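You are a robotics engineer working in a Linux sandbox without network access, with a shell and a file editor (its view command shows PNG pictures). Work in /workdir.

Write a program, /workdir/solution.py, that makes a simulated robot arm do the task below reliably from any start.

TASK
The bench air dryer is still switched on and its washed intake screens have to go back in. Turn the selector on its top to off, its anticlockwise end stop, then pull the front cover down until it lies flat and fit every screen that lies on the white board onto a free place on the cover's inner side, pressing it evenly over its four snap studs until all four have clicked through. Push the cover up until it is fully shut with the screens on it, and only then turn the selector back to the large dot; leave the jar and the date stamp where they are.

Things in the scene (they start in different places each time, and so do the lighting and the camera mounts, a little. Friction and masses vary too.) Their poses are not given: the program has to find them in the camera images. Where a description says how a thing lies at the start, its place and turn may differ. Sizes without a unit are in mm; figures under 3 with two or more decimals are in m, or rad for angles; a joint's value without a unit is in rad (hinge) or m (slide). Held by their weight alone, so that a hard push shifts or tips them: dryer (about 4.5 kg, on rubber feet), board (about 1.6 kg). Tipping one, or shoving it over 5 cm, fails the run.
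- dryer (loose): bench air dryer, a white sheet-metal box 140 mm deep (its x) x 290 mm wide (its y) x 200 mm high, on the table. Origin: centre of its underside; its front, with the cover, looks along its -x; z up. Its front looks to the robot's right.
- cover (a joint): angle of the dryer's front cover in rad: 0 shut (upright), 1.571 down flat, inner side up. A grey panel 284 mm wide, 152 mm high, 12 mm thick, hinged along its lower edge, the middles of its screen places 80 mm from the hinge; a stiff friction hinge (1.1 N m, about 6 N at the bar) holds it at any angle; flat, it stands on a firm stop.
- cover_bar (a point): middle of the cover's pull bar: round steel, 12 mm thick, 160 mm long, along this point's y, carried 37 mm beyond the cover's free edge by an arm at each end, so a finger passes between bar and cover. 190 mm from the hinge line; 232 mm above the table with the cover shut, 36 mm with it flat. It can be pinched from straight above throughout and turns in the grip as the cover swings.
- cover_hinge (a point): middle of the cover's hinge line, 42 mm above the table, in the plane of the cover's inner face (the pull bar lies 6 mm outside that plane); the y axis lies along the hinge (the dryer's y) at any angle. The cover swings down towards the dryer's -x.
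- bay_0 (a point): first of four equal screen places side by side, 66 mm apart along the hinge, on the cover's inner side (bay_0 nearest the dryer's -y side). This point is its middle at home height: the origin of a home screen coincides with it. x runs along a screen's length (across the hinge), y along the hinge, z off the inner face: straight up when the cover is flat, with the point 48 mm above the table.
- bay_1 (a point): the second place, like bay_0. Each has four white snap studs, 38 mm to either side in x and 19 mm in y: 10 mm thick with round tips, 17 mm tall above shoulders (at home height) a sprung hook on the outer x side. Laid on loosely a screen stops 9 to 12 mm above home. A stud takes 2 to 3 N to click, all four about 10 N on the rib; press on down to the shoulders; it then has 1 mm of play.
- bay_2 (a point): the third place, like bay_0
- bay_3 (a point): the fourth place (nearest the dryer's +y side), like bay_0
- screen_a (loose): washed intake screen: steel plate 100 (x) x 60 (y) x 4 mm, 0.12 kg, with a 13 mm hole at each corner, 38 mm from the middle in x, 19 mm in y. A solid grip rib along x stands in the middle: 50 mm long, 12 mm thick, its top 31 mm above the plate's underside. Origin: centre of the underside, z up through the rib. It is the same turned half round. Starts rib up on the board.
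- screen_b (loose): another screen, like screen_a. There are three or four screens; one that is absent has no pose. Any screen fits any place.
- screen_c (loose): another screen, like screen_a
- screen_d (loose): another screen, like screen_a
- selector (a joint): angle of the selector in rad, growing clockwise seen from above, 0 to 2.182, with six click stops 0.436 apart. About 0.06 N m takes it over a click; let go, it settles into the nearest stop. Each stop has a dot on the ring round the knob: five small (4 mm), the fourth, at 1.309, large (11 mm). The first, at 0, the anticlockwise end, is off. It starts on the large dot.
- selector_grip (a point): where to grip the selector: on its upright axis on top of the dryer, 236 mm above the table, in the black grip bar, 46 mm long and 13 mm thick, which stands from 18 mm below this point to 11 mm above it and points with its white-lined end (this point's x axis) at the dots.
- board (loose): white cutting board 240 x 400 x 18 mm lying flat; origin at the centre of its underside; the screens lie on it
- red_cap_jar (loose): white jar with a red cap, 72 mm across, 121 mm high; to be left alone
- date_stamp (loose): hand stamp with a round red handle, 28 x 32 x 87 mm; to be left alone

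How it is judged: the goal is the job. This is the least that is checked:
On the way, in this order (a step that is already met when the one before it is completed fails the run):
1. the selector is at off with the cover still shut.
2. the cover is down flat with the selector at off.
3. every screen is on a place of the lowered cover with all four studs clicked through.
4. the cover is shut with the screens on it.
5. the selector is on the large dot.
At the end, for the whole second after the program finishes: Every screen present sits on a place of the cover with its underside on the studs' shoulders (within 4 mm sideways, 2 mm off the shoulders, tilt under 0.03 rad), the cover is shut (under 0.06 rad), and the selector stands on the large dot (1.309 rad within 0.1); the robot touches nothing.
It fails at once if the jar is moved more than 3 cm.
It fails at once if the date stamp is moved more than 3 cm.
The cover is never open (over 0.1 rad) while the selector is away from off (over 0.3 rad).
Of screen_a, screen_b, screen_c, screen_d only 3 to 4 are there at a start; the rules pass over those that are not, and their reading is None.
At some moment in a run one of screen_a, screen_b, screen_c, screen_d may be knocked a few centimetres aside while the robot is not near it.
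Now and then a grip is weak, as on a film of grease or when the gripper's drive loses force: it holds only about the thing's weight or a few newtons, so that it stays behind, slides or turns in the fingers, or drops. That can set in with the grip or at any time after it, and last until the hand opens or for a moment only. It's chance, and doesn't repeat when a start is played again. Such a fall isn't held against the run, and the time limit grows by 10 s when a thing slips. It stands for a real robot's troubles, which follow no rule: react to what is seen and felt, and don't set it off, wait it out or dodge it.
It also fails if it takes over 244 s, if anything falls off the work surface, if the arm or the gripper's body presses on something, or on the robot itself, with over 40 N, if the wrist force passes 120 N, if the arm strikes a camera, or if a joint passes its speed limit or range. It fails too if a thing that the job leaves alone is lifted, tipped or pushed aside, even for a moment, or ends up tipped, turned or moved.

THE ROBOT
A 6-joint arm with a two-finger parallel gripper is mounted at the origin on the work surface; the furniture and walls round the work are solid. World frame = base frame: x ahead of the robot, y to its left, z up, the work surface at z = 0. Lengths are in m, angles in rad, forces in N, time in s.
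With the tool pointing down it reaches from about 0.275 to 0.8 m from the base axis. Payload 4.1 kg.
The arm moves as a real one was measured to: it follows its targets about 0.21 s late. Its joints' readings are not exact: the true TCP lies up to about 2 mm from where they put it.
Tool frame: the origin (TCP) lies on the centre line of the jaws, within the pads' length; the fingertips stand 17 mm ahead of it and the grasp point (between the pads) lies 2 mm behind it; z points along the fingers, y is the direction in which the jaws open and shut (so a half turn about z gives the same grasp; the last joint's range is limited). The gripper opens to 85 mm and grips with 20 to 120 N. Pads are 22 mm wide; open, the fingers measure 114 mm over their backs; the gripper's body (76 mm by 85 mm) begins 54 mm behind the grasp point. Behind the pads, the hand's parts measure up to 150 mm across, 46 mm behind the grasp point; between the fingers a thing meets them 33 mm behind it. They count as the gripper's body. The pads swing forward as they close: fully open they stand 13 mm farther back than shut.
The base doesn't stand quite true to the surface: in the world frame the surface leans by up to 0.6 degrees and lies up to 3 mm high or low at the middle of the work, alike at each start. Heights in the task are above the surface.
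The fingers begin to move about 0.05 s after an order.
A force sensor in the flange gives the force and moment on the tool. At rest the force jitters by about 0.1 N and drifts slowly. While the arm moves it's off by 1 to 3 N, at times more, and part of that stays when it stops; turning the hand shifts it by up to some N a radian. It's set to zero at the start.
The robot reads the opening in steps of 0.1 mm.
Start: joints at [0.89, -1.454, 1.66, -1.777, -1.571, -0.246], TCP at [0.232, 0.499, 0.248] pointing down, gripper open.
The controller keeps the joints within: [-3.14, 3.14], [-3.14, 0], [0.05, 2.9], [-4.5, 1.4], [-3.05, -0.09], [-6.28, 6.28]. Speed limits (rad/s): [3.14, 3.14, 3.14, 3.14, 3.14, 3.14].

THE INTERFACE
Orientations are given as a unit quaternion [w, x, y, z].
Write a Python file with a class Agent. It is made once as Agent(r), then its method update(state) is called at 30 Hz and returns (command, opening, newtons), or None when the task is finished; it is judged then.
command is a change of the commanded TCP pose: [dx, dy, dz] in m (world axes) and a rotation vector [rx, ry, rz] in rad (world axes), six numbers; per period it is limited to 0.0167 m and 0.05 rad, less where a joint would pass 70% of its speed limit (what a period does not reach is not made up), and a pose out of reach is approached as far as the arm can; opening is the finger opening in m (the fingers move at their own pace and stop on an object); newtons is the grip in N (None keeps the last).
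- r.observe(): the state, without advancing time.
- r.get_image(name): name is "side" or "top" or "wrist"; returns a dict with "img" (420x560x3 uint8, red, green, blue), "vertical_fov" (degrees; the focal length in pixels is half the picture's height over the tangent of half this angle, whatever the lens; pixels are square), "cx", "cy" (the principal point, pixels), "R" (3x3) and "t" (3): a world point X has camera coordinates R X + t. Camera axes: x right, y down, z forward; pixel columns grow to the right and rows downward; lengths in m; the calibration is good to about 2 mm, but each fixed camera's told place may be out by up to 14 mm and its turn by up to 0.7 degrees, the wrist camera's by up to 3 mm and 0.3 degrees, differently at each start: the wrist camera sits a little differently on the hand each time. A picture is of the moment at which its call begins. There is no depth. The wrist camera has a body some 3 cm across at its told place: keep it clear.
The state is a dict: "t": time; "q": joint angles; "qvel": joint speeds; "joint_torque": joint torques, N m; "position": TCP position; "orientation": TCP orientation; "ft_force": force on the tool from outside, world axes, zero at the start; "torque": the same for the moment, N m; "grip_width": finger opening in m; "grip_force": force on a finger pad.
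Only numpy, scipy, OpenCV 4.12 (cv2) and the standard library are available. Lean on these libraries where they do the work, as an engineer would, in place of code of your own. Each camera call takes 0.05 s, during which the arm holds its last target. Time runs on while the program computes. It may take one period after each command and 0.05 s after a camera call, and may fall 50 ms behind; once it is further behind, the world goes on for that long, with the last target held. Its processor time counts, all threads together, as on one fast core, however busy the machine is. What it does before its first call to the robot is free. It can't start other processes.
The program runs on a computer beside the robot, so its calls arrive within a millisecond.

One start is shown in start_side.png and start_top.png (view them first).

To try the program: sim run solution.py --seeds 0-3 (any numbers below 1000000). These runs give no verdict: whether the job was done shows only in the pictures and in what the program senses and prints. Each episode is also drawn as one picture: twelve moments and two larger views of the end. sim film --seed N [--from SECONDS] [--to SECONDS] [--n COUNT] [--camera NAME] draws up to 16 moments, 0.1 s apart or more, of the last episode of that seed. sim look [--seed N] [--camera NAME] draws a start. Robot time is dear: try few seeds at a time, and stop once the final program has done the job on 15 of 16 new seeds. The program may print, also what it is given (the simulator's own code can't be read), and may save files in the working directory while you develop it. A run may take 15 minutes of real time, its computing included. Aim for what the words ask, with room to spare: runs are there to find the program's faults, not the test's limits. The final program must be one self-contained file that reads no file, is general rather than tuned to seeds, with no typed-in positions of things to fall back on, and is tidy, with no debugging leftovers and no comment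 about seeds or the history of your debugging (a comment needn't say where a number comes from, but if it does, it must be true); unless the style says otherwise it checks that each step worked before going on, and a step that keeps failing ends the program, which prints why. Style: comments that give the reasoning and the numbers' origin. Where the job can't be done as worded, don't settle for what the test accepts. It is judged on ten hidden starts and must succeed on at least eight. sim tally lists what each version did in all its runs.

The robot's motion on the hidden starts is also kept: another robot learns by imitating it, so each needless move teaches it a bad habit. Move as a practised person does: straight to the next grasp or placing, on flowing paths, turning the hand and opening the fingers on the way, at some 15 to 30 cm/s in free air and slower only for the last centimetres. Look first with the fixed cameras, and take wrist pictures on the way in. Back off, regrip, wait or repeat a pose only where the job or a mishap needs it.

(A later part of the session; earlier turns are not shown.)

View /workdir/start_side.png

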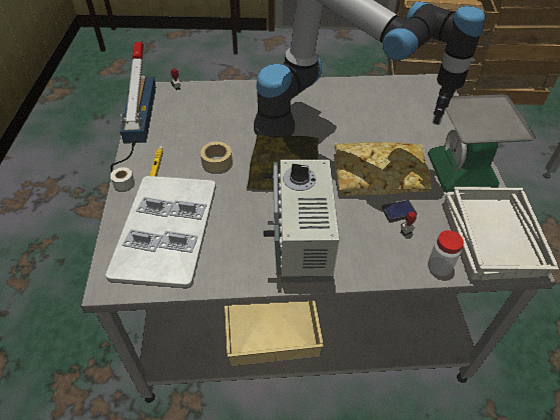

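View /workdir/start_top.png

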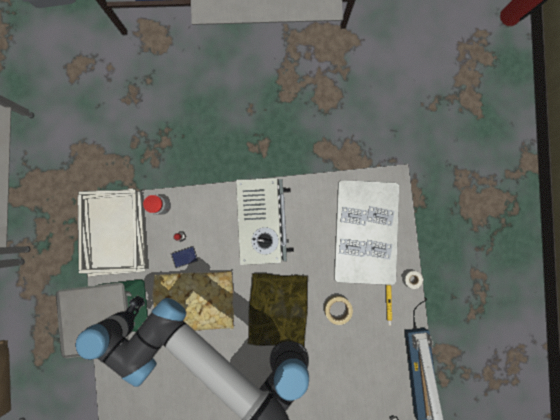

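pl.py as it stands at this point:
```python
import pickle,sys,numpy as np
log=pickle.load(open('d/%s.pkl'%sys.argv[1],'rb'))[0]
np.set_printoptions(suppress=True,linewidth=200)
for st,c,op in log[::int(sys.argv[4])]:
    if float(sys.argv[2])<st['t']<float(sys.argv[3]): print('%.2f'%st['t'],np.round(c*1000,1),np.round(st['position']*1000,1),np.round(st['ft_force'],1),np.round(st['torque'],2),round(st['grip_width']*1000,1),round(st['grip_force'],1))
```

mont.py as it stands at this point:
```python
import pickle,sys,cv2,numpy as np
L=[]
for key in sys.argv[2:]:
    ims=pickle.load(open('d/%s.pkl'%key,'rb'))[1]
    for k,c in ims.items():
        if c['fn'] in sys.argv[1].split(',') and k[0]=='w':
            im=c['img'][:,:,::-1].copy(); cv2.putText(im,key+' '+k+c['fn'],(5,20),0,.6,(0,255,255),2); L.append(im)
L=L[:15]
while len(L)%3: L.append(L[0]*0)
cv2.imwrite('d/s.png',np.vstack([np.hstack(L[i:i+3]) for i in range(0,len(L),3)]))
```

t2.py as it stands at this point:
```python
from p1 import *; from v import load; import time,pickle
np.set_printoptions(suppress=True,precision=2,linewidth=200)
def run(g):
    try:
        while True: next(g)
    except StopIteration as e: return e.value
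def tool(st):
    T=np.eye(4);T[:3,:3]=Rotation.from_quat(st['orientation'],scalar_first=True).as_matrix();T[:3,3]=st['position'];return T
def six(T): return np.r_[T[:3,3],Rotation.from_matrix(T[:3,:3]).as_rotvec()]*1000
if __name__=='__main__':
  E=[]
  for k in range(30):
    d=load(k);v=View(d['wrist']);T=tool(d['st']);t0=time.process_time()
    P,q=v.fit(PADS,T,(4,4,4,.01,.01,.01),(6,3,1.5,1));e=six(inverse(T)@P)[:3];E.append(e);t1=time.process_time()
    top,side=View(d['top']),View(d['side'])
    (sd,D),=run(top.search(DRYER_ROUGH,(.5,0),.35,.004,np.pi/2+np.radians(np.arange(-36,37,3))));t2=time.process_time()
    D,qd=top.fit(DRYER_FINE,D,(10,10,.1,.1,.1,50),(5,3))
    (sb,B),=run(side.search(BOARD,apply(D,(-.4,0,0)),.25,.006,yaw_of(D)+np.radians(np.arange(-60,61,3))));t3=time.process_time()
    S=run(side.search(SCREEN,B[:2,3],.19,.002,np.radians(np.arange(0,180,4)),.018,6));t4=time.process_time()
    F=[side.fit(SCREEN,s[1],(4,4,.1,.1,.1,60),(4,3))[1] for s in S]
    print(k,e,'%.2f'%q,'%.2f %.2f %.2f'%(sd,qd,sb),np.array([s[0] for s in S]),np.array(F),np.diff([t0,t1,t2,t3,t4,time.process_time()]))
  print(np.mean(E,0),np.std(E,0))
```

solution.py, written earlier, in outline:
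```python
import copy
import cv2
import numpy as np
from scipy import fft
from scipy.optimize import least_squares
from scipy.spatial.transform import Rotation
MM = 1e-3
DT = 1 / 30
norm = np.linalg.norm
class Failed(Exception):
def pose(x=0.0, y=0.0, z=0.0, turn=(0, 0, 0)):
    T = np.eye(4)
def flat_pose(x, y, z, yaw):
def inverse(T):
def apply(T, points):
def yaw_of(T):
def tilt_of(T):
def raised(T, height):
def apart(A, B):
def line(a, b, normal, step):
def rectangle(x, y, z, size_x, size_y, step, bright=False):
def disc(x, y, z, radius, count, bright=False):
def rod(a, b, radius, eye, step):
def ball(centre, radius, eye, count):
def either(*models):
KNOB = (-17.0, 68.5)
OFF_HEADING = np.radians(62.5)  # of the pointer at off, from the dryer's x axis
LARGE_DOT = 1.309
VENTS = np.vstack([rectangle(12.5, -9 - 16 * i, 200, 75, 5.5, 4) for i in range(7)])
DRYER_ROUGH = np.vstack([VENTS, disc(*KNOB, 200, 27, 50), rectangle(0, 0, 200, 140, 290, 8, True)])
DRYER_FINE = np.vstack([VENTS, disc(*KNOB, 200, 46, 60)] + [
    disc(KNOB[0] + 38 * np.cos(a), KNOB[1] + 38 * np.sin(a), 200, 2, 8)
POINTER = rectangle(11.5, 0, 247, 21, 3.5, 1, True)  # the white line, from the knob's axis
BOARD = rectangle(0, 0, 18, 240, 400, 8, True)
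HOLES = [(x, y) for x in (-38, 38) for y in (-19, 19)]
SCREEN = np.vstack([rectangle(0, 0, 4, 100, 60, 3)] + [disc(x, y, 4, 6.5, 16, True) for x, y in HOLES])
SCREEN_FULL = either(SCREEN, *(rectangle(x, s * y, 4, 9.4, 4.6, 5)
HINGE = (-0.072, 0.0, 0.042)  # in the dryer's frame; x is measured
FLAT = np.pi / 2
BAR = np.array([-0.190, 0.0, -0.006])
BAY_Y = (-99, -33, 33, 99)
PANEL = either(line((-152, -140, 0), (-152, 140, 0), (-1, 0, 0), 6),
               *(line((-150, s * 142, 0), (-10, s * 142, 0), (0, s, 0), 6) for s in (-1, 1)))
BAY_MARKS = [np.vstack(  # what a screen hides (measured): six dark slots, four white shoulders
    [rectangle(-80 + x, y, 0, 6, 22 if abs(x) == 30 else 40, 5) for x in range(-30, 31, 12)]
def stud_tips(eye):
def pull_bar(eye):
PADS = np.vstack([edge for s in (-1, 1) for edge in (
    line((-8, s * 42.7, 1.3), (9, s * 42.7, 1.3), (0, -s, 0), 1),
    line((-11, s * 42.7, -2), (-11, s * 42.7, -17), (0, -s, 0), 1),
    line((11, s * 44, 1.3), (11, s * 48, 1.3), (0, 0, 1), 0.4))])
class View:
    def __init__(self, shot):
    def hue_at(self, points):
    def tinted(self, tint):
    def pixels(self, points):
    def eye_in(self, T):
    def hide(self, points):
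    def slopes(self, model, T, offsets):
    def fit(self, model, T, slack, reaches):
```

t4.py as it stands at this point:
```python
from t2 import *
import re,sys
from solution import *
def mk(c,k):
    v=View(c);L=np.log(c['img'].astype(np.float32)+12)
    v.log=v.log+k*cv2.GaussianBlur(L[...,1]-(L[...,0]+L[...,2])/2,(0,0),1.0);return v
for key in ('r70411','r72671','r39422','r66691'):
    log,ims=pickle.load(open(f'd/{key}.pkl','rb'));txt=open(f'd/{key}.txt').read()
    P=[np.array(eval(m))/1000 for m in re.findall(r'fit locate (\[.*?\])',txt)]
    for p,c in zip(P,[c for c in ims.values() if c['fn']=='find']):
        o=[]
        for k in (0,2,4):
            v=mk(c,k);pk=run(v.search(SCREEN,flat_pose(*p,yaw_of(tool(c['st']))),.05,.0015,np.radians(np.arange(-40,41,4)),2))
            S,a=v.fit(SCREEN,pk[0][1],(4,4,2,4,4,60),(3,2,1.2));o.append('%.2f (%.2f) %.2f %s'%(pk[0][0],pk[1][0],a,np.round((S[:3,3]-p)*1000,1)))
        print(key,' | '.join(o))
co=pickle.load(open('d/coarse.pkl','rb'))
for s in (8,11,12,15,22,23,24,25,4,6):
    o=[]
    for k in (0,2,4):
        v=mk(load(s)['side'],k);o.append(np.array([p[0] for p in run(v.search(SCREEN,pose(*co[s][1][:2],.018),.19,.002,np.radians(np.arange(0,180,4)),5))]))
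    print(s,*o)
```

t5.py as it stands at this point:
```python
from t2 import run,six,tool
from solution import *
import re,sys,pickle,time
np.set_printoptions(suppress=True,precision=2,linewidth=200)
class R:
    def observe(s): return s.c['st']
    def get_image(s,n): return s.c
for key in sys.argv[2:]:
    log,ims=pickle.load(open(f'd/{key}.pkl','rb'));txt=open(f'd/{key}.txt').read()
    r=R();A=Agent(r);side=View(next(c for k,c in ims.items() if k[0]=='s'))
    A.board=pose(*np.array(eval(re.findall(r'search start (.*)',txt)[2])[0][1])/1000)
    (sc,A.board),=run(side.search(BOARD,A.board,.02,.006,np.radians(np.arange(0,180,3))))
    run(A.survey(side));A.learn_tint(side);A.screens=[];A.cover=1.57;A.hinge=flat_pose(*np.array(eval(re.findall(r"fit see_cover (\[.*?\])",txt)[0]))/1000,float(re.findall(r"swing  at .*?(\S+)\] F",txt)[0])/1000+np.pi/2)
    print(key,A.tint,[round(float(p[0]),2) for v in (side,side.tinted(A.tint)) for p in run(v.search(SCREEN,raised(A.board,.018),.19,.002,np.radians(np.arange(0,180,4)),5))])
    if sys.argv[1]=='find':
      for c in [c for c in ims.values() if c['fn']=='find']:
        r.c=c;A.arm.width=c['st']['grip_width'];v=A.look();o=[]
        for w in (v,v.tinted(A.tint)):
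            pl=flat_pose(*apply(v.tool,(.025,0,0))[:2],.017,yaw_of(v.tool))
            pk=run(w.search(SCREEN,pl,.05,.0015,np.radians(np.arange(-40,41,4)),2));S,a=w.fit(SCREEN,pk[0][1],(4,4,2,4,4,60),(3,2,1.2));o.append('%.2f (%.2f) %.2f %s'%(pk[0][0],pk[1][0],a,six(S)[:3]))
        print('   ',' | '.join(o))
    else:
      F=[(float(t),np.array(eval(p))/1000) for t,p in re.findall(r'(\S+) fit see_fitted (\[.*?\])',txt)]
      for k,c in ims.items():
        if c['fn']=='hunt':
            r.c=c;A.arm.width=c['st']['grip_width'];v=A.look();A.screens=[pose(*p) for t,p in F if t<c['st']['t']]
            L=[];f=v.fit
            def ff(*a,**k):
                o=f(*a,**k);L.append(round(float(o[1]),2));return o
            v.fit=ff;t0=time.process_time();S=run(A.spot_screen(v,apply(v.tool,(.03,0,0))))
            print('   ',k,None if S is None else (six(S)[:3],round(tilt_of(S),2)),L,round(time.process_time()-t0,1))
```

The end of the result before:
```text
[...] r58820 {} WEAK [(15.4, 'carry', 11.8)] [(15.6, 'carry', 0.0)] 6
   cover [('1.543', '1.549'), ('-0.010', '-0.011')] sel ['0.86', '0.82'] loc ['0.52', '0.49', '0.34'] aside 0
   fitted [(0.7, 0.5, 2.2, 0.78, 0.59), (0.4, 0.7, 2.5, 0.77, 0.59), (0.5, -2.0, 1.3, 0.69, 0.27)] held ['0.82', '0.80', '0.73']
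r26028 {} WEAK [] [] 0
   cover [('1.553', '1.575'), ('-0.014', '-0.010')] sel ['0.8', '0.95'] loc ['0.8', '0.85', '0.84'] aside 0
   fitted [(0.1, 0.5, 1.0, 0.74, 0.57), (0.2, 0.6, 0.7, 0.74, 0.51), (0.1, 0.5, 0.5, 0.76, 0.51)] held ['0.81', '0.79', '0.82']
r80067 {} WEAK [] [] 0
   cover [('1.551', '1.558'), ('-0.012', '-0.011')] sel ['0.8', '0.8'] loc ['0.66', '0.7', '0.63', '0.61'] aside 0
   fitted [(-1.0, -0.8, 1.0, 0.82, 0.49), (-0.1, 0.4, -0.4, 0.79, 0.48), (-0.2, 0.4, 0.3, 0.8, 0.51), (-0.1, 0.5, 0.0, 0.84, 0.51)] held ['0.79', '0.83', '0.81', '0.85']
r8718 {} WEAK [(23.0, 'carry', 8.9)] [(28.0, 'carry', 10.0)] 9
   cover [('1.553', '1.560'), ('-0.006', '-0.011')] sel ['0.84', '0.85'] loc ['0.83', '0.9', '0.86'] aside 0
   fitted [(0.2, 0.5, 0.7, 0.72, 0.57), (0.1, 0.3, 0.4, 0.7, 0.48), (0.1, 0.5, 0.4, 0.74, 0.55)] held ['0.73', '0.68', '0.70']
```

```bash
cd /workdir; python3 - <<'E'
import pickle,numpy as np
for k in('r75946','r34756','r58820','r26028','r80067','r8718'):
    log=pickle.load(open(f'd/{k}.pkl','rb'))[0]
    i=next(i for i,l in enumerate(log) if l[0]['ph']=='open_cover/move_cover/release')
    print(k,[(round(l[0]['position'][2]*1000,1).item(),round(l[0]['ft_force'][2],1).item()) for l in log[i-9:i+4]])
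E
awk '$1>26 && $1<41' d/r58820.txt | grep -v "spot_screen\|try_out" | cut -c1-220; awk '$1>22 && $1<33' d/r8718.txt | grep -v "spot_screen\|try_out" | cut -c1-200;python3 pl.py r8718 27.8 28.6 2; python3 mont.py find,hunt,carry r58820
```

View /workdir/d/s.png

```text
r75946 [(52.9, 4.5), (51.6, 3.4), (50.3, 4.2), (49.0, 4.0), (47.7, 4.2), (46.6, 4.6), (45.6, 4.2), (44.8, 3.4), (44.0, 5.4), (43.5, 8.9), (43.0, 8.3), (42.6, 0.5), (42.2, -0.3)]
r34756 [(55.5, 5.1), (54.2, 4.7), (52.9, 4.2), (51.6, 4.4), (50.2, 4.5), (49.0, 4.7), (47.9, 4.5), (46.9, 9.1), (46.2, 8.9), (45.5, 9.5), (45.0, 8.9), (44.5, 1.3), (44.1, 0.4)]
r58820 [(56.9, 4.3), (55.6, 3.8), (54.3, 4.9), (52.9, 4.7), (51.6, 4.7), (50.3, 4.4), (49.1, 4.0), (48.0, 7.3), (47.1, 8.8), (46.4, 9.8), (45.7, 9.0), (45.2, 0.7), (44.8, -0.1)]
r26028 [(53.2, 4.3), (51.9, 4.5), (50.5, 3.7), (49.3, 4.4), (48.2, 3.8), (47.2, 4.6), (46.4, 4.5), (45.6, 4.3), (45.1, 8.8), (44.6, 8.6), (44.2, 8.9), (43.8, 1.0), (43.4, -0.5)]
r80067 [(54.0, 4.9), (52.7, 4.9), (51.4, 4.2), (50.0, 4.5), (48.8, 4.2), (47.7, 4.7), (46.7, 4.6), (45.9, 4.6), (45.1, 8.4), (44.6, 9.6), (44.1, 8.5), (43.7, 0.6), (43.3, -0.8)]
r8718 [(52.7, 4.5), (51.4, 4.5), (50.1, 4.5), (48.8, 5.0), (47.7, 4.7), (46.7, 4.9), (45.9, 4.8), (45.1, 4.3), (44.6, 9.5), (44.1, 9.2), (43.6, 10.1), (43.3, 1.0), (42.9, -0.1)]
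27.18 fit see_held [454.6, -90.5, 93.7] d=[-1.0, 0.1, 2.0, -0.0, -27.7, -0.4] agree 0.80
27.18 fit see_places [536.2, 27.6, 40.6] d=[1.2, -0.6, 0.0, -0.0, -0.5, -0.3] agree 0.65
27.18 == fit_screens/fit_screen/press  at [454.7, -91.5, 118.6, -0.0, -0.2, -1387.7] F [-0.5, 0.3, 0.2] w 11.0 cover 1.571
28.90 == fit_screens/fit_screen/release  at [454.6, -71.5, 71.1, -0.6, -1.1, -1381.1] F [-2.8, 0.8, 14.9] w 11.0 cover 1.571
29.03 == fit_screens/fit_screen  at [454.4, -71.4, 70.4, -0.3, -0.5, -1381.1] F [-0.5, 0.0, 0.7] w 21.9 cover 1.571
29.33 fit see_fitted [454.7, -69.9, 49.0] d=[0.4, 0.7, 2.5, 2.4, 16.0, -0.9] agree 0.77
29.33 fit see_fitted [454.6, -70.1, 51.6] d=[0.6, 0.5, -3.9, -3.8, 48.9, 0.3] agree 0.59
29.33 == fit_screens/find/survey  at [454.5, -71.4, 83.6, -0.1, -0.0, -1381.2] F [-0.8, -0.9, -0.4] w 33.9 cover 1.571
29.67 search survey [(0.71, [418.3, -205.3, 15.8]), (0.46, [613.3, -104.4, 15.8]), (0.44, [561.7, -78.6, 15.8]), (0.43, [338.9, -102.3, 15.8]), (0.42, [666.4, -77.6, 15.8]), (0.35, [509.8, -99.2, 15.8])]
29.67 == fit_screens/find  at [454.9, -76.4, 124.9, -0.5, -1.1, -1383.0] F [-0.2, 0.1, 0.2] w 33.9 cover 1.571
30.23 == fit_screens/find/locate  at [430.5, -174.9, 145.2, -0.6, -0.6, -1431.4] F [-0.2, -0.8, 1.2] w 33.9 cover 1.571
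30.32 search locate [(0.34, [463.9, -183.0, 15.8])]
30.32 == fit_screens/find/hunt  at [427.3, -182.9, 140.5, -0.4, -0.4, -1435.5] F [-0.1, -0.3, 2.0] w 33.9 cover 1.571
34.53 == fit_screens/find/hunt  at [414.5, -185.7, 188.0, 0.0, 0.0, -1377.9] F [0.1, -0.1, 0.0] w 85.0 cover 1.571
35.10 fit hunt [412.3, -206.7, 13.0] d=[-1.4, 0.3, 2.1, 2.3, 21.3, -7.8] agree 0.71
35.10 == fit_screens/fit_screen/pick/reach  at [413.6, -209.2, 145.7, 74.1, 4.0, -1418.1] F [-0.1, -0.8, 1.1] w 33.9 cover 1.571
36.18 == fit_screens/fit_screen/pick/grip  at [412.4, -208.8, 42.0, 0.7, 0.2, -1439.7] F [-0.1, -0.0, 0.3] w 33.9 cover 1.571
36.52 == fit_screens/fit_screen/carry  at [412.6, -208.9, 40.4, -0.5, -0.5, -1439.7] F [-1.3, 1.9, 9.0] w 11.0 cover 1.571
38.05 fit see_held [568.2, -57.8, 95.1] d=[-0.6, 0.1, 3.1, 0.0, -47.0, 0.0] agree 0.73
38.05 fit see_places [537.5, 25.9, 40.3] d=[-2.0, -1.0, -0.3, -0.1, -1.8, -1.0] agree 0.58
38.05 == fit_screens/fit_screen/carry/see_places  at [568.3, -60.2, 118.8, 0.0, -0.1, -1386.5] F [-0.6, 0.1, -0.1] w 11.0 cover 1.571
38.13 fit see_places [535.2, 27.4, 40.4] d=[-3.0, 1.0, -0.1, 0.2, -0.1, -1.5] agree 0.29
38.17 fit see_places [537.6, 25.8, 40.3] d=[1.0, -1.0, -0.3, -0.1, -1.6, -0.7] agree 0.56
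38.20 fit see_places [535.6, 25.5, 40.4] d=[-2.0, -2.0, -0.2, 0.1, 0.0, -2.2] agree 0.56
38.23 fit see_places [538.4, 26.0, 40.1] d=[-2.0, 1.1, -0.5, -0.1, -1.5, -0.4] agree 0.58
38.27 == fit_screens/fit_screen/press  at [580.5, -47.8, 110.6, 0.2, 0.4, -1382.4] F [0.3, 1.0, -1.5] w 11.0 cover 1.571
40.13 == fit_screens/fit_screen/release  at [585.5, -49.3, 68.7, -0.5, -1.2, -1382.4] F [-2.9, 0.7, 14.9] w 11.0 cover 1.571
40.27 == fit_screens/fit_screen  at [585.4, -49.2, 68.0, -0.3, -1.0, -1382.4] F [-0.2, -0.1, 1.7] w 21.9 cover 1.571
40.57 fit see_fitted [583.1, -47.4, 47.5] d=[0.5, -2.0, 1.3, 4.1, 21.6, 0.5] agree 0.69
40.57 fit see_fitted [585.9, -46.1, 55.9] d=[-0.2, 1.1, 0.8, -2.2, -3.1, 1.4] agree 0.27
40.57 == fit_screens/survey  at [585.3, -49.2, 81.2, -0.1, -0.0, -1382.5] F [-0.8, 0.3, 0.7] w 33.9 cover 1.571
40.90 search survey [(0.45, [630.7, -82.1, 15.8]), (0.4, [575.3, -91.0, 15.8]), (0.38, [413.6, -135.4, 15.8]), (0.36, [325.5, -108.1, 15.8]), (0.36, [540.8, -137.6, 15.8]), (0.35, [613.0, -134.7, 15.8])]
40.90 == shut_cover/move_cover  at [585.7, -49.3, 122.4, -0.5, -1.4, -1382.4] F [-0.5, -0.0, 1.5] w 33.9 cover 1.571
22.52 == fit_screens/fit_screen/pick/grip  at [457.5, -315.9, 45.4, 0.2, 0.2, -1226.7] F [0.3, 0.1, 0.3] w 33.9 cover 1.571
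22.85 == fit_screens/fit_screen/carry  at [457.7, -316.1, 43.9, -0.5, -0.5, -1226.6] F [-0.3, 1.6, 6.2] w 11.0 cover 1.571
23.28 == fit_screens/fit_screen/recover/hunt  at [457.9, -316.1, 79.7, 0.4, 0.4, -1226.8] F [-0.5, -0.7, -0.1] w 1.7 cover 1.571
24.53 == fit_screens/fit_screen/recover/hunt  at [453.2, -296.5, 187.6, -0.0, 0.0, -1351.2] F [-0.1, -0.6, 0.0] w 85.0 cover 1.571
25.07 fit hunt [458.0, -315.5, 16.6] d=[-0.1, 0.5, 0.6, -2.3, 10.0, -0.2] agree 0.85
25.07 == fit_screens/fit_screen/pick/reach  at [457.2, -311.2, 150.7, -0.0, -0.0, -1261.0] F [0.8, 0.4, 0.3] w 33.9 cover 1.571
26.12 == fit_screens/fit_screen/pick/grip  at [457.9, -316.6, 46.1, 0.2, 0.2, -1225.6] F [0.2, 0.0, -0.2] w 33.9 cover 1.571
26.45 == fit_screens/fit_screen/carry  at [458.0, -316.8, 44.1, -0.7, -0.5, -1225.5] F [-1.0, 1.8, 6.0] w 11.0 cover 1.571
28.62 fit see_held [525.6, 71.1, 89.5] d=[0.4, -0.2, -1.3, -0.0, -22.3, -0.1] agree 0.68
28.62 fit see_places [543.9, 175.2, 39.9] d=[-1.3, -0.3, -0.1, -0.5, -0.2, -0.5] agree 0.74
28.62 == fit_screens/fit_screen/press  at [525.5, 70.4, 117.8, 0.1, -0.1, -1344.5] F [-0.7, 0.6, -2.3] w 10.7 cover 1.571
30.27 == fit_screens/fit_screen/release  at [529.3, 89.2, 74.1, -0.3, -1.3, -1351.4] F [-3.9, -0.0, 14.7] w 10.7 cover 1.571
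30.40 == fit_screens/fit_screen  at [529.1, 89.2, 73.3, -0.1, -0.6, -1351.5] F [-0.6, -0.1, 1.2] w 21.6 cover 1.571
30.70 fit see_fitted [529.4, 89.9, 46.2] d=[0.1, 0.3, 0.4, 0.5, -0.1, 1.9] agree 0.70
30.70 fit see_fitted [529.2, 89.8, 51.6] d=[0.1, 0.1, -3.3, -6.6, 70.0, 0.4] agree 0.48
30.70 == fit_screens/find/survey  at [529.1, 89.2, 86.5, -0.2, -0.0, -1351.4] F [-0.8, -0.9, -1.2] w 33.9 cover 1.571
31.03 search survey [(0.91, [550.7, -183.9, 15.1]), (0.34, [320.1, -121.5, 15.1]), (0.31, [487.8, -83.0, 15.1]), (0.27, [581.7, -232.4, 15.1]), (0.27, [370.3, -98.3, 15.1]), (0.27, [677.5, -305.8, 15.
31.03 == fit_screens/find  at [529.8, 84.5, 126.4, -0.2, -1.3, -1351.1] F [-0.7, 0.5, 1.5] w 33.9 cover 1.571
32.07 == fit_screens/find/locate  at [548.6, -150.3, 145.0, -0.4, -0.6, -1356.3] F [-1.0, -0.9, 1.5] w 33.9 cover 1.571
32.15 search locate [(0.86, [553.4, -189.5, 15.1])]
32.15 fit locate [552.7, -188.6, 16.0] d=[1.1, 0.5, 0.9, -0.0, -0.2, -26.4] agree 0.87
32.15 == fit_screens/fit_screen/pick/reach  at [549.1, -159.3, 140.2, -0.3, -0.4, -1356.5] F [-0.3, -0.3, 1.6] w 33.9 cover 1.571
27.85 [  503.6   -52.8   123.7 -1306.9] [ 493.4 -118.3  125.5] [-1.3 -0.  -2.9] [ 0.17  0.1  -0.05] 11.0 50.5
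27.92 [  506.8   -34.4   123.2 -1312.6] [ 496.6 -100.   125. ] [-1.  -0.7 -1.8] [ 0.18  0.1  -0.07] 11.0 50.4
27.98 [  510.    -16.1   122.7 -1318.3] [499.7 -81.7 124.5] [-1.8 -0.9 -2.3] [ 0.17  0.1  -0.06] 11.7 11.8
28.05 [  513.1     2.3   122.2 -1323.9] [502.9 -63.4 123.9] [-0.8 -1.1 -3.4] [ 0.17  0.11 -0.05] 10.7 55.7
28.12 [  516.3    20.6   121.7 -1329.6] [506.1 -45.1 123.4] [-1.1 -0.1 -2.7] [ 0.16  0.08 -0.05] 10.7 55.7
28.18 [  519.5    38.7   121.1 -1335.2] [509.2 -26.8 122.9] [ 0.4 -0.1 -2.6] [ 0.19  0.09 -0.06] 10.7 55.7
28.25 [  522.1    54.1   120.7 -1339.9] [512.4  -8.5 122.4] [ 0.1 -0.1 -3.6] [ 0.17  0.09 -0.06] 10.7 55.7
28.32 [  524.2    66.2   120.4 -1343.7] [515.5   9.6 121.9] [-0.6 -0.8 -2.4] [ 0.23  0.1  -0.07] 10.7 55.7
28.38 [  525.8    75.1   120.1 -1346.4] [518.4  26.8 121.4] [ 1.4  0.2 -2.5] [ 0.28  0.07 -0.06] 10.7 55.7
28.45 [  526.9    81.7   116.5 -1348.4] [521.   42.2 121. ] [ 0.5 -0.1 -2.4] [ 0.3   0.07 -0.06] 10.7 55.7
28.52 [  527.9    87.3   111.2 -1350.2] [523.   55.2 120.5] [ 0.9  1.7 -2.4] [ 0.3   0.05 -0.07] 10.7 55.7
28.58 [  528.4    90.2   108.5 -1351.1] [524.7  65.9 119. ] [-1.3  1.5 -2.2] [ 0.28  0.08 -0.07] 10.7 55.7
```

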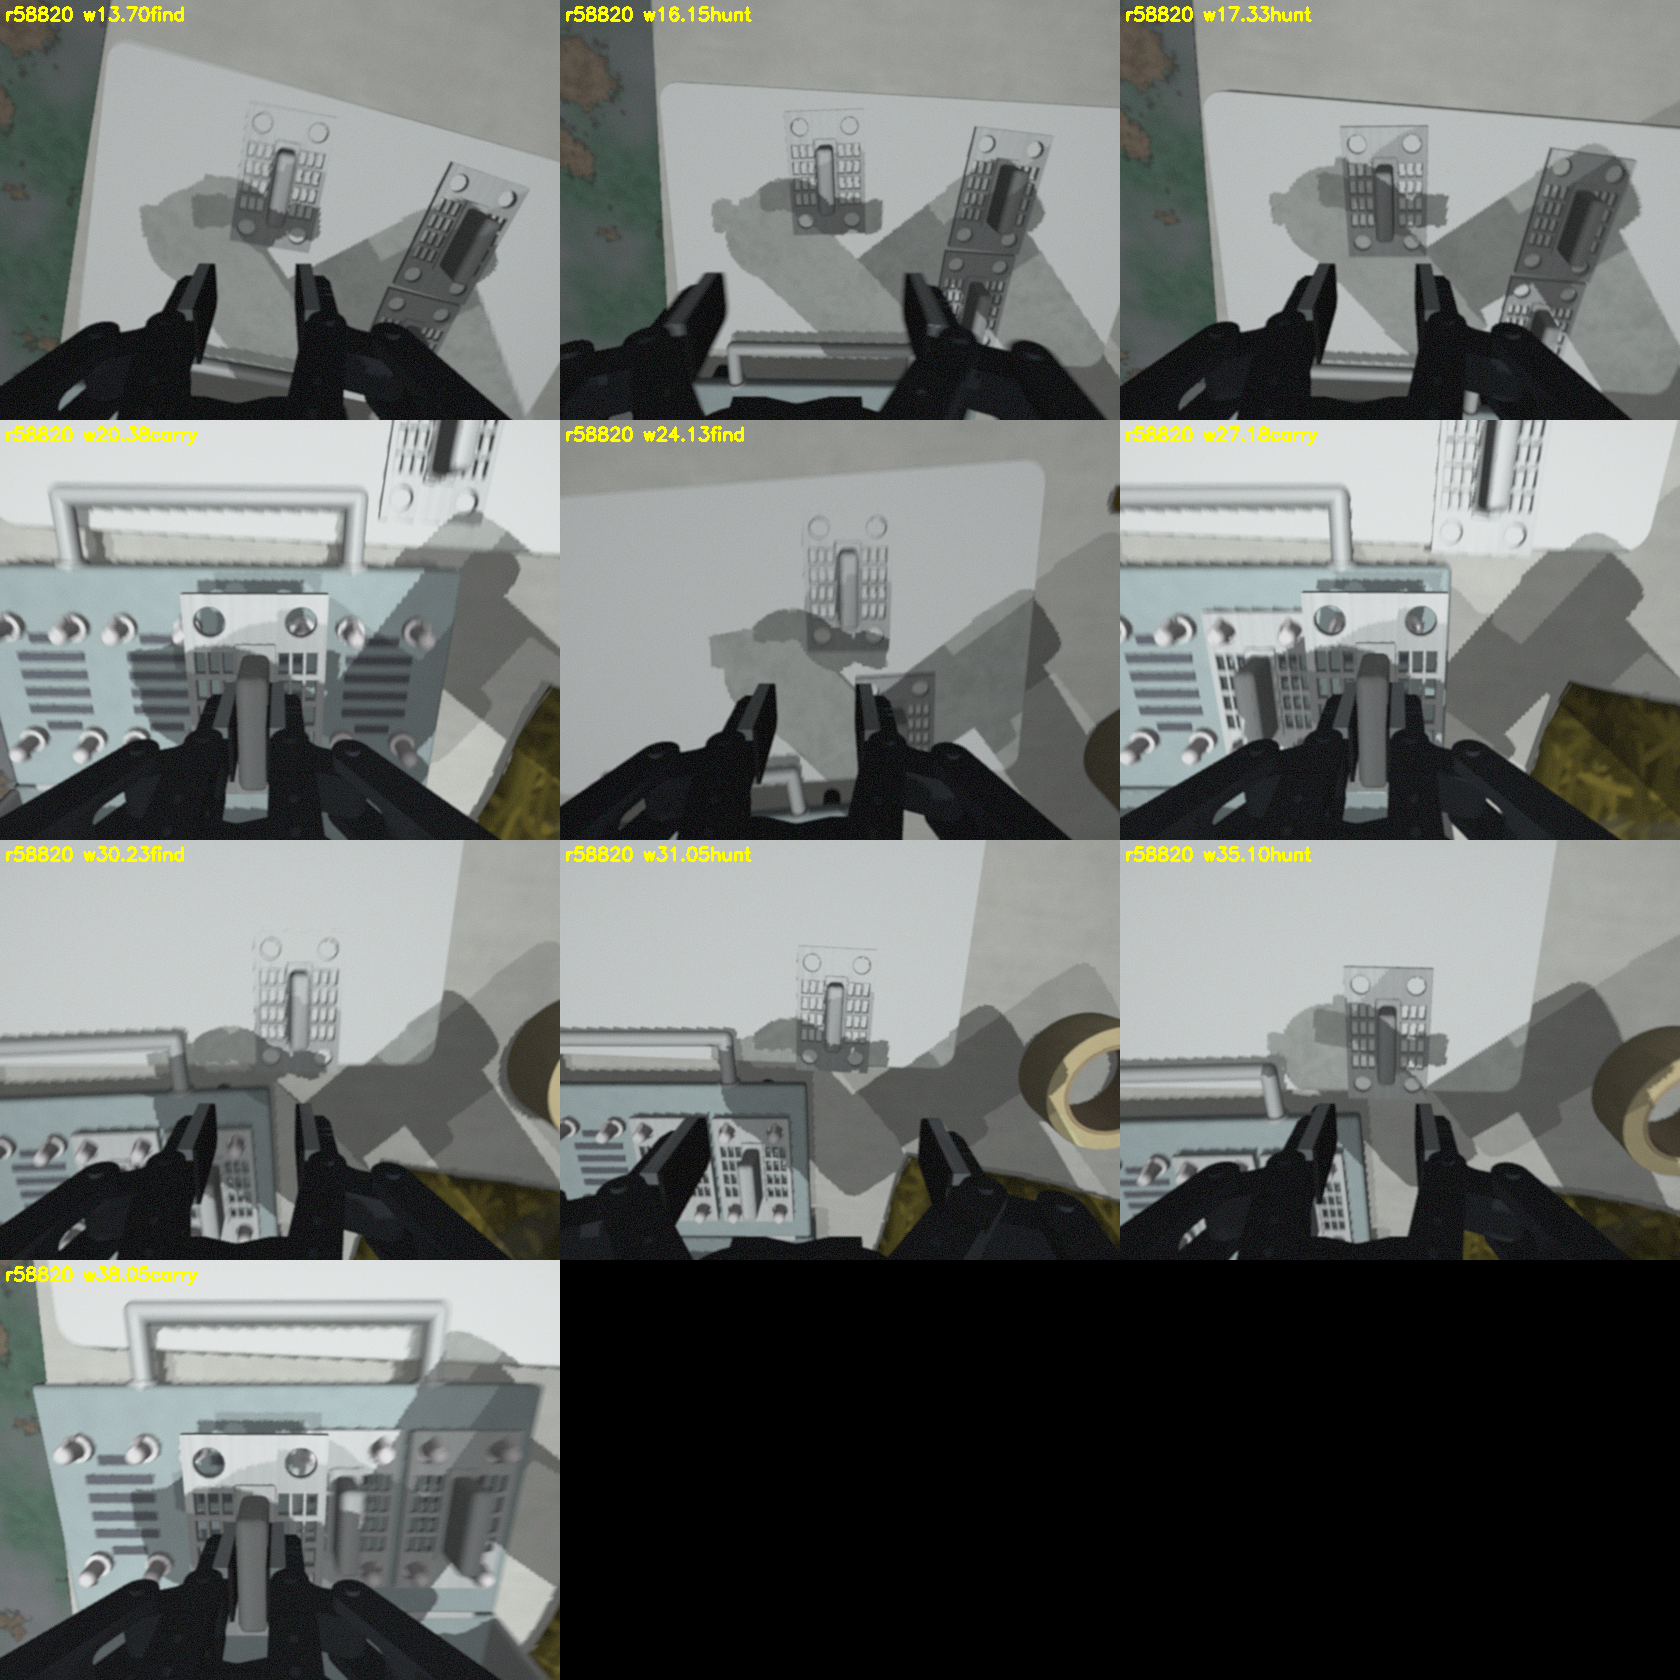

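```bash
cd /workdir; cat > t7.py <<'E'
from t2 import run,six,tool
from solution import *
import re,sys,pickle,time
np.set_printoptions(suppress=True,precision=1,linewidth=200)
class R:
    def observe(s): return s.c['st']
    def get_image(s,n): return s.c
for key in sys.argv[1:]:
    log,ims=pickle.load(open(f'd/{key}.pkl','rb'));txt=open(f'd/{key}.txt').read()
    r=R();A=Agent(r);side=View(next(c for k,c in ims.items() if k[0]=='s'))
    A.board=pose(*np.array(eval(re.findall(r'search start (.*)',txt)[2])[0][1])/1000)
    (sc,A.board),=run(side.search(BOARD,A.board,.02,.006,np.radians(np.arange(0,180,3))))
    run(A.survey(side));A.learn_tint(side);print(key,A.tint)
    for c in [c for c in ims.values() if c['fn']=='find']:
        r.c=c;A.arm.width=c['st']['grip_width'];v=A.look();o=[];w=v.tinted(A.tint)
        pl=flat_pose(*apply(v.tool,(.025,0,0))[:2],.017,yaw_of(v.tool))
        for u,m in ((w,SCREEN),(w,SCREEN_FULL),(v,SCREEN_FULL)):
            pk=run(u.search(m,pl,.05,.0015,np.radians(np.arange(-40,41,4)),2));S,a=u.fit(m,pk[0][1],(4,4,2,4,4,60),(3,2,1.2));o.append('%.2f (%.2f) %.2f %s'%(pk[0][0],pk[1][0],a,six(S)[:3]))
        print('   ',' | '.join(o))
E
python3 t7.py r58820 r70411 r39422 r15896 r34756 r89488 r72671
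```

```text
r58820 [ 0.4  0.  -0.5]
    0.31 (0.29) 0.26 [ 608.4 -110.    16.9] | 0.18 (0.17) 0.29 [ 548.8 -157.    16.9] | 0.18 (0.17) 0.29 [ 548.7 -157.    17. ]
    0.58 (0.18) 0.46 [ 596.3 -313.4   18.2] | 0.47 (0.08) 0.56 [ 596.1 -312.9   17.6] | 0.46 (0.08) 0.54 [ 596.2 -313.2   17.6]
    0.53 (0.31) 0.39 [555.2 -41.   16.9] | 0.16 (0.15) 0.49 [495.5 -50.5  17.2] | 0.16 (0.15) 0.46 [495.5 -50.2  17.2]
    0.48 (0.21) 0.36 [ 459.2 -324.1   16.9] | 0.44 (0.09) 0.47 [ 458.8 -325.1   17.8] | 0.44 (0.09) 0.47 [ 458.8 -325.    17.6]
    0.38 (0.35) 0.44 [433.1 -53.2  16.9] | 0.35 (0.17) 0.51 [495.1 -49.7  17. ] | 0.35 (0.17) 0.48 [495.3 -50.7  17.2]
    0.35 (0.34) 0.21 [ 463.6 -183.1   16.7] | 0.41 (0.14) 0.48 [ 412.3 -208.3   17.4] | 0.40 (0.14) 0.48 [ 412.3 -208.3   17.4]
r70411 [ 0.7  2.  -2.8]
    0.74 (0.28) 0.59 [ 549.3 -364.9   18. ] | 0.52 (0.12) 0.64 [ 549.3 -365.    18.1] | 0.53 (0.13) 0.65 [ 549.4 -364.8   18.7]
    0.68 (0.33) 0.39 [ 414.  -354.8   18.1] | 0.50 (0.09) 0.67 [ 417.1 -355.6   18.6] | 0.47 (0.10) 0.66 [ 417.3 -355.4   19.2]
    0.70 (0.19) 0.71 [ 551.3 -261.1   17.8] | 0.59 (0.13) 0.66 [ 551.4 -261.3   17.8] | 0.53 (0.13) 0.69 [ 551.4 -261.3   18.2]
    0.73 (0.19) 0.59 [ 421.6 -248.8   18.1] | 0.53 (0.13) 0.71 [ 421.8 -248.9   18.4] | 0.50 (0.13) 0.71 [ 421.9 -248.9   18.5]
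r39422 [-1.   2.8 -1.8]
    0.66 (0.18) 0.63 [ 448.9 -317.9   18.3] | 0.61 (0.18) 0.61 [ 449.4 -317.5   18.2] | 0.47 (0.17) 0.49 [ 449.6 -317.4   17.7]
    0.54 (0.27) 0.47 [ 567.3 -282.4   18. ] | 0.51 (0.09) 0.54 [ 567.5 -282.9   17.5] | 0.44 (0.08) 0.52 [ 567.4 -282.7   17.3]
    0.65 (0.23) 0.55 [ 418.4 -218.9   18.2] | 0.56 (0.16) 0.59 [ 418.8 -218.4   18.1] | 0.45 (0.14) 0.55 [ 419.  -218.4   17.6]
r15896 [ 2.3 -2.2 -0.1]
    0.33 (0.31) 0.31 [575.3 -37.   16.9] | 0.13 (0.13) 0.37 [598.3 -48.6  16.9] | 0.15 (0.14) 0.41 [584.9 -45.5  17. ]
    0.49 (0.20) 0.49 [ 566.8 -361.7   17.9] | 0.48 (0.11) 0.60 [ 567.1 -362.4   17.8] | 0.42 (0.11) 0.51 [ 567.2 -362.6   17.6]
    0.51 (0.38) 0.41 [563.4  40.5  16.9] | 0.22 (0.17) 0.50 [503.5  33.   17. ] | 0.24 (0.17) 0.53 [503.7  32.8  17. ]
    0.48 (0.23) 0.48 [ 439.  -354.7   17.5] | 0.46 (0.10) 0.54 [ 439.5 -355.6   17.7] | 0.40 (0.09) 0.48 [ 439.6 -355.6   17.7]
    0.38 (0.36) 0.37 [442.7  15.2  17.1] | 0.36 (0.19) 0.46 [505.   35.4  17.2] | 0.37 (0.22) 0.42 [505.   35.7  17.1]
    0.50 (0.22) 0.48 [ 565.4 -257.9   17.5] | 0.47 (0.08) 0.55 [ 565.1 -258.4   17.3] | 0.40 (0.08) 0.48 [ 565.1 -258.5   17.2]
    0.47 (0.38) 0.39 [632.7  51.7  16.9] | 0.18 (0.17) 0.42 [572.4  41.9  17. ] | 0.20 (0.18) 0.48 [571.   43.9  17. ]
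    0.49 (0.16) 0.55 [ 436.2 -248.8   18.7] | 0.52 (0.10) 0.60 [ 436.  -248.7   18. ] | 0.44 (0.09) 0.56 [ 436.1 -248.8   17.6]
r34756 [-2.9  1.6  1.3]
    0.31 (0.25) 0.39 [ 543.2 -169.5   17.1] | 0.22 (0.22) 0.32 [ 566.9 -162.6   17. ] | 0.23 (0.20) 0.29 [ 567.4 -162.7   17. ]
    0.62 (0.17) 0.55 [ 573.2 -362.2   18.4] | 0.47 (0.10) 0.53 [ 572.8 -362.4   18.1] | 0.45 (0.10) 0.47 [ 572.5 -362.3   17.5]
    0.59 (0.40) 0.46 [524.2 -27.5  16.8] | 0.19 (0.19) 0.48 [525.1   7.1  16.8] | 0.20 (0.20) 0.52 [525.    7.1  16.8]
    0.53 (0.25) 0.47 [ 446.4 -351.6   17.8] | 0.43 (0.10) 0.52 [ 446.6 -351.9   17.7] | 0.44 (0.09) 0.50 [ 446.3 -351.8   17.5]
    0.57 (0.44) 0.42 [470.5 -29.5  17.2] | 0.41 (0.17) 0.47 [463.5 -36.   17.1] | 0.43 (0.20) 0.45 [463.4 -35.9  17.2]
    0.52 (0.21) 0.41 [ 580.2 -254.2   17.7] | 0.51 (0.12) 0.50 [ 580.2 -254.3   17.6] | 0.50 (0.13) 0.49 [ 580.2 -254.4   17.7]
r89488 [ 0.9 -0.8 -0.1]
    0.34 (0.31) 0.37 [580.6 -54.6  17.1] | 0.24 (0.14) 0.37 [600.8   1.8  16.9] | 0.23 (0.13) 0.39 [601.3   1.9  16.8]
    0.71 (0.35) 0.56 [ 516.2 -368.    18.4] | 0.52 (0.10) 0.54 [ 516.3 -368.5   18. ] | 0.50 (0.10) 0.55 [ 516.3 -368.5   17.9]
    0.46 (0.34) 0.38 [494.6  79.8  16.8] | 0.24 (0.14) 0.56 [434.6  70.3  17.1] | 0.24 (0.14) 0.53 [434.7  70.3  17.1]
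    0.68 (0.29) 0.55 [ 398.9 -319.3   18.1] | 0.49 (0.09) 0.58 [ 398.9 -319.6   18.1] | 0.46 (0.09) 0.55 [ 398.8 -319.6   18.1]
    0.48 (0.39) 0.49 [567.   61.5  16.9] | 0.26 (0.18) 0.51 [501.5  81.   17.2] | 0.26 (0.18) 0.52 [501.8  81.   17.1]
    0.49 (0.19) 0.48 [ 503.9 -226.1   16.7] | 0.41 (0.14) 0.57 [ 504.1 -225.7   17.4] | 0.41 (0.14) 0.57 [ 504.1 -225.7   17.5]
    0.45 (0.35) 0.40 [628.3 101.9  16.7] | 0.21 (0.18) 0.54 [569.   92.5  17.2] | 0.22 (0.18) 0.54 [568.9  92.5  17.2]
    0.77 (0.22) 0.58 [ 431.6 -219.4   17.9] | 0.55 (0.10) 0.63 [ 431.8 -219.5   17.5] | 0.52 (0.10) 0.62 [ 431.8 -219.5   17.5]
r72671 [ 1.9  0.8 -2.8]
    0.85 (0.18) 0.57 [ 516.5 -183.1   16.5] | 0.53 (0.11) 0.61 [ 519.1 -181.8   16.5] | 0.48 (0.11) 0.64 [ 519.2 -181.8   16.8]
    0.79 (0.29) 0.40 [ 456.9 -336.6   17.8] | 0.53 (0.18) 0.44 [ 456.2 -337.1   17.5] | 0.42 (0.17) 0.51 [ 457.9 -335.6   17.7]
    0.83 (0.20) 0.54 [ 567.5 -277.9   16.5] | 0.51 (0.24) 0.61 [ 570.3 -276.2   16.8] | 0.50 (0.15) 0.66 [ 570.3 -276.2   16.9]
    0.80 (0.20) 0.47 [ 410.4 -243.3   18.2] | 0.56 (0.12) 0.41 [ 410.3 -243.5   17.3] | 0.47 (0.11) 0.45 [ 411.9 -242.5   17.8]
    0.82 (0.17) 0.52 [ 646.  -239.6   16.5] | 0.50 (0.12) 0.62 [ 648.8 -237.8   16.6] | 0.52 (0.12) 0.70 [ 648.8 -237.8   16.8]
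```

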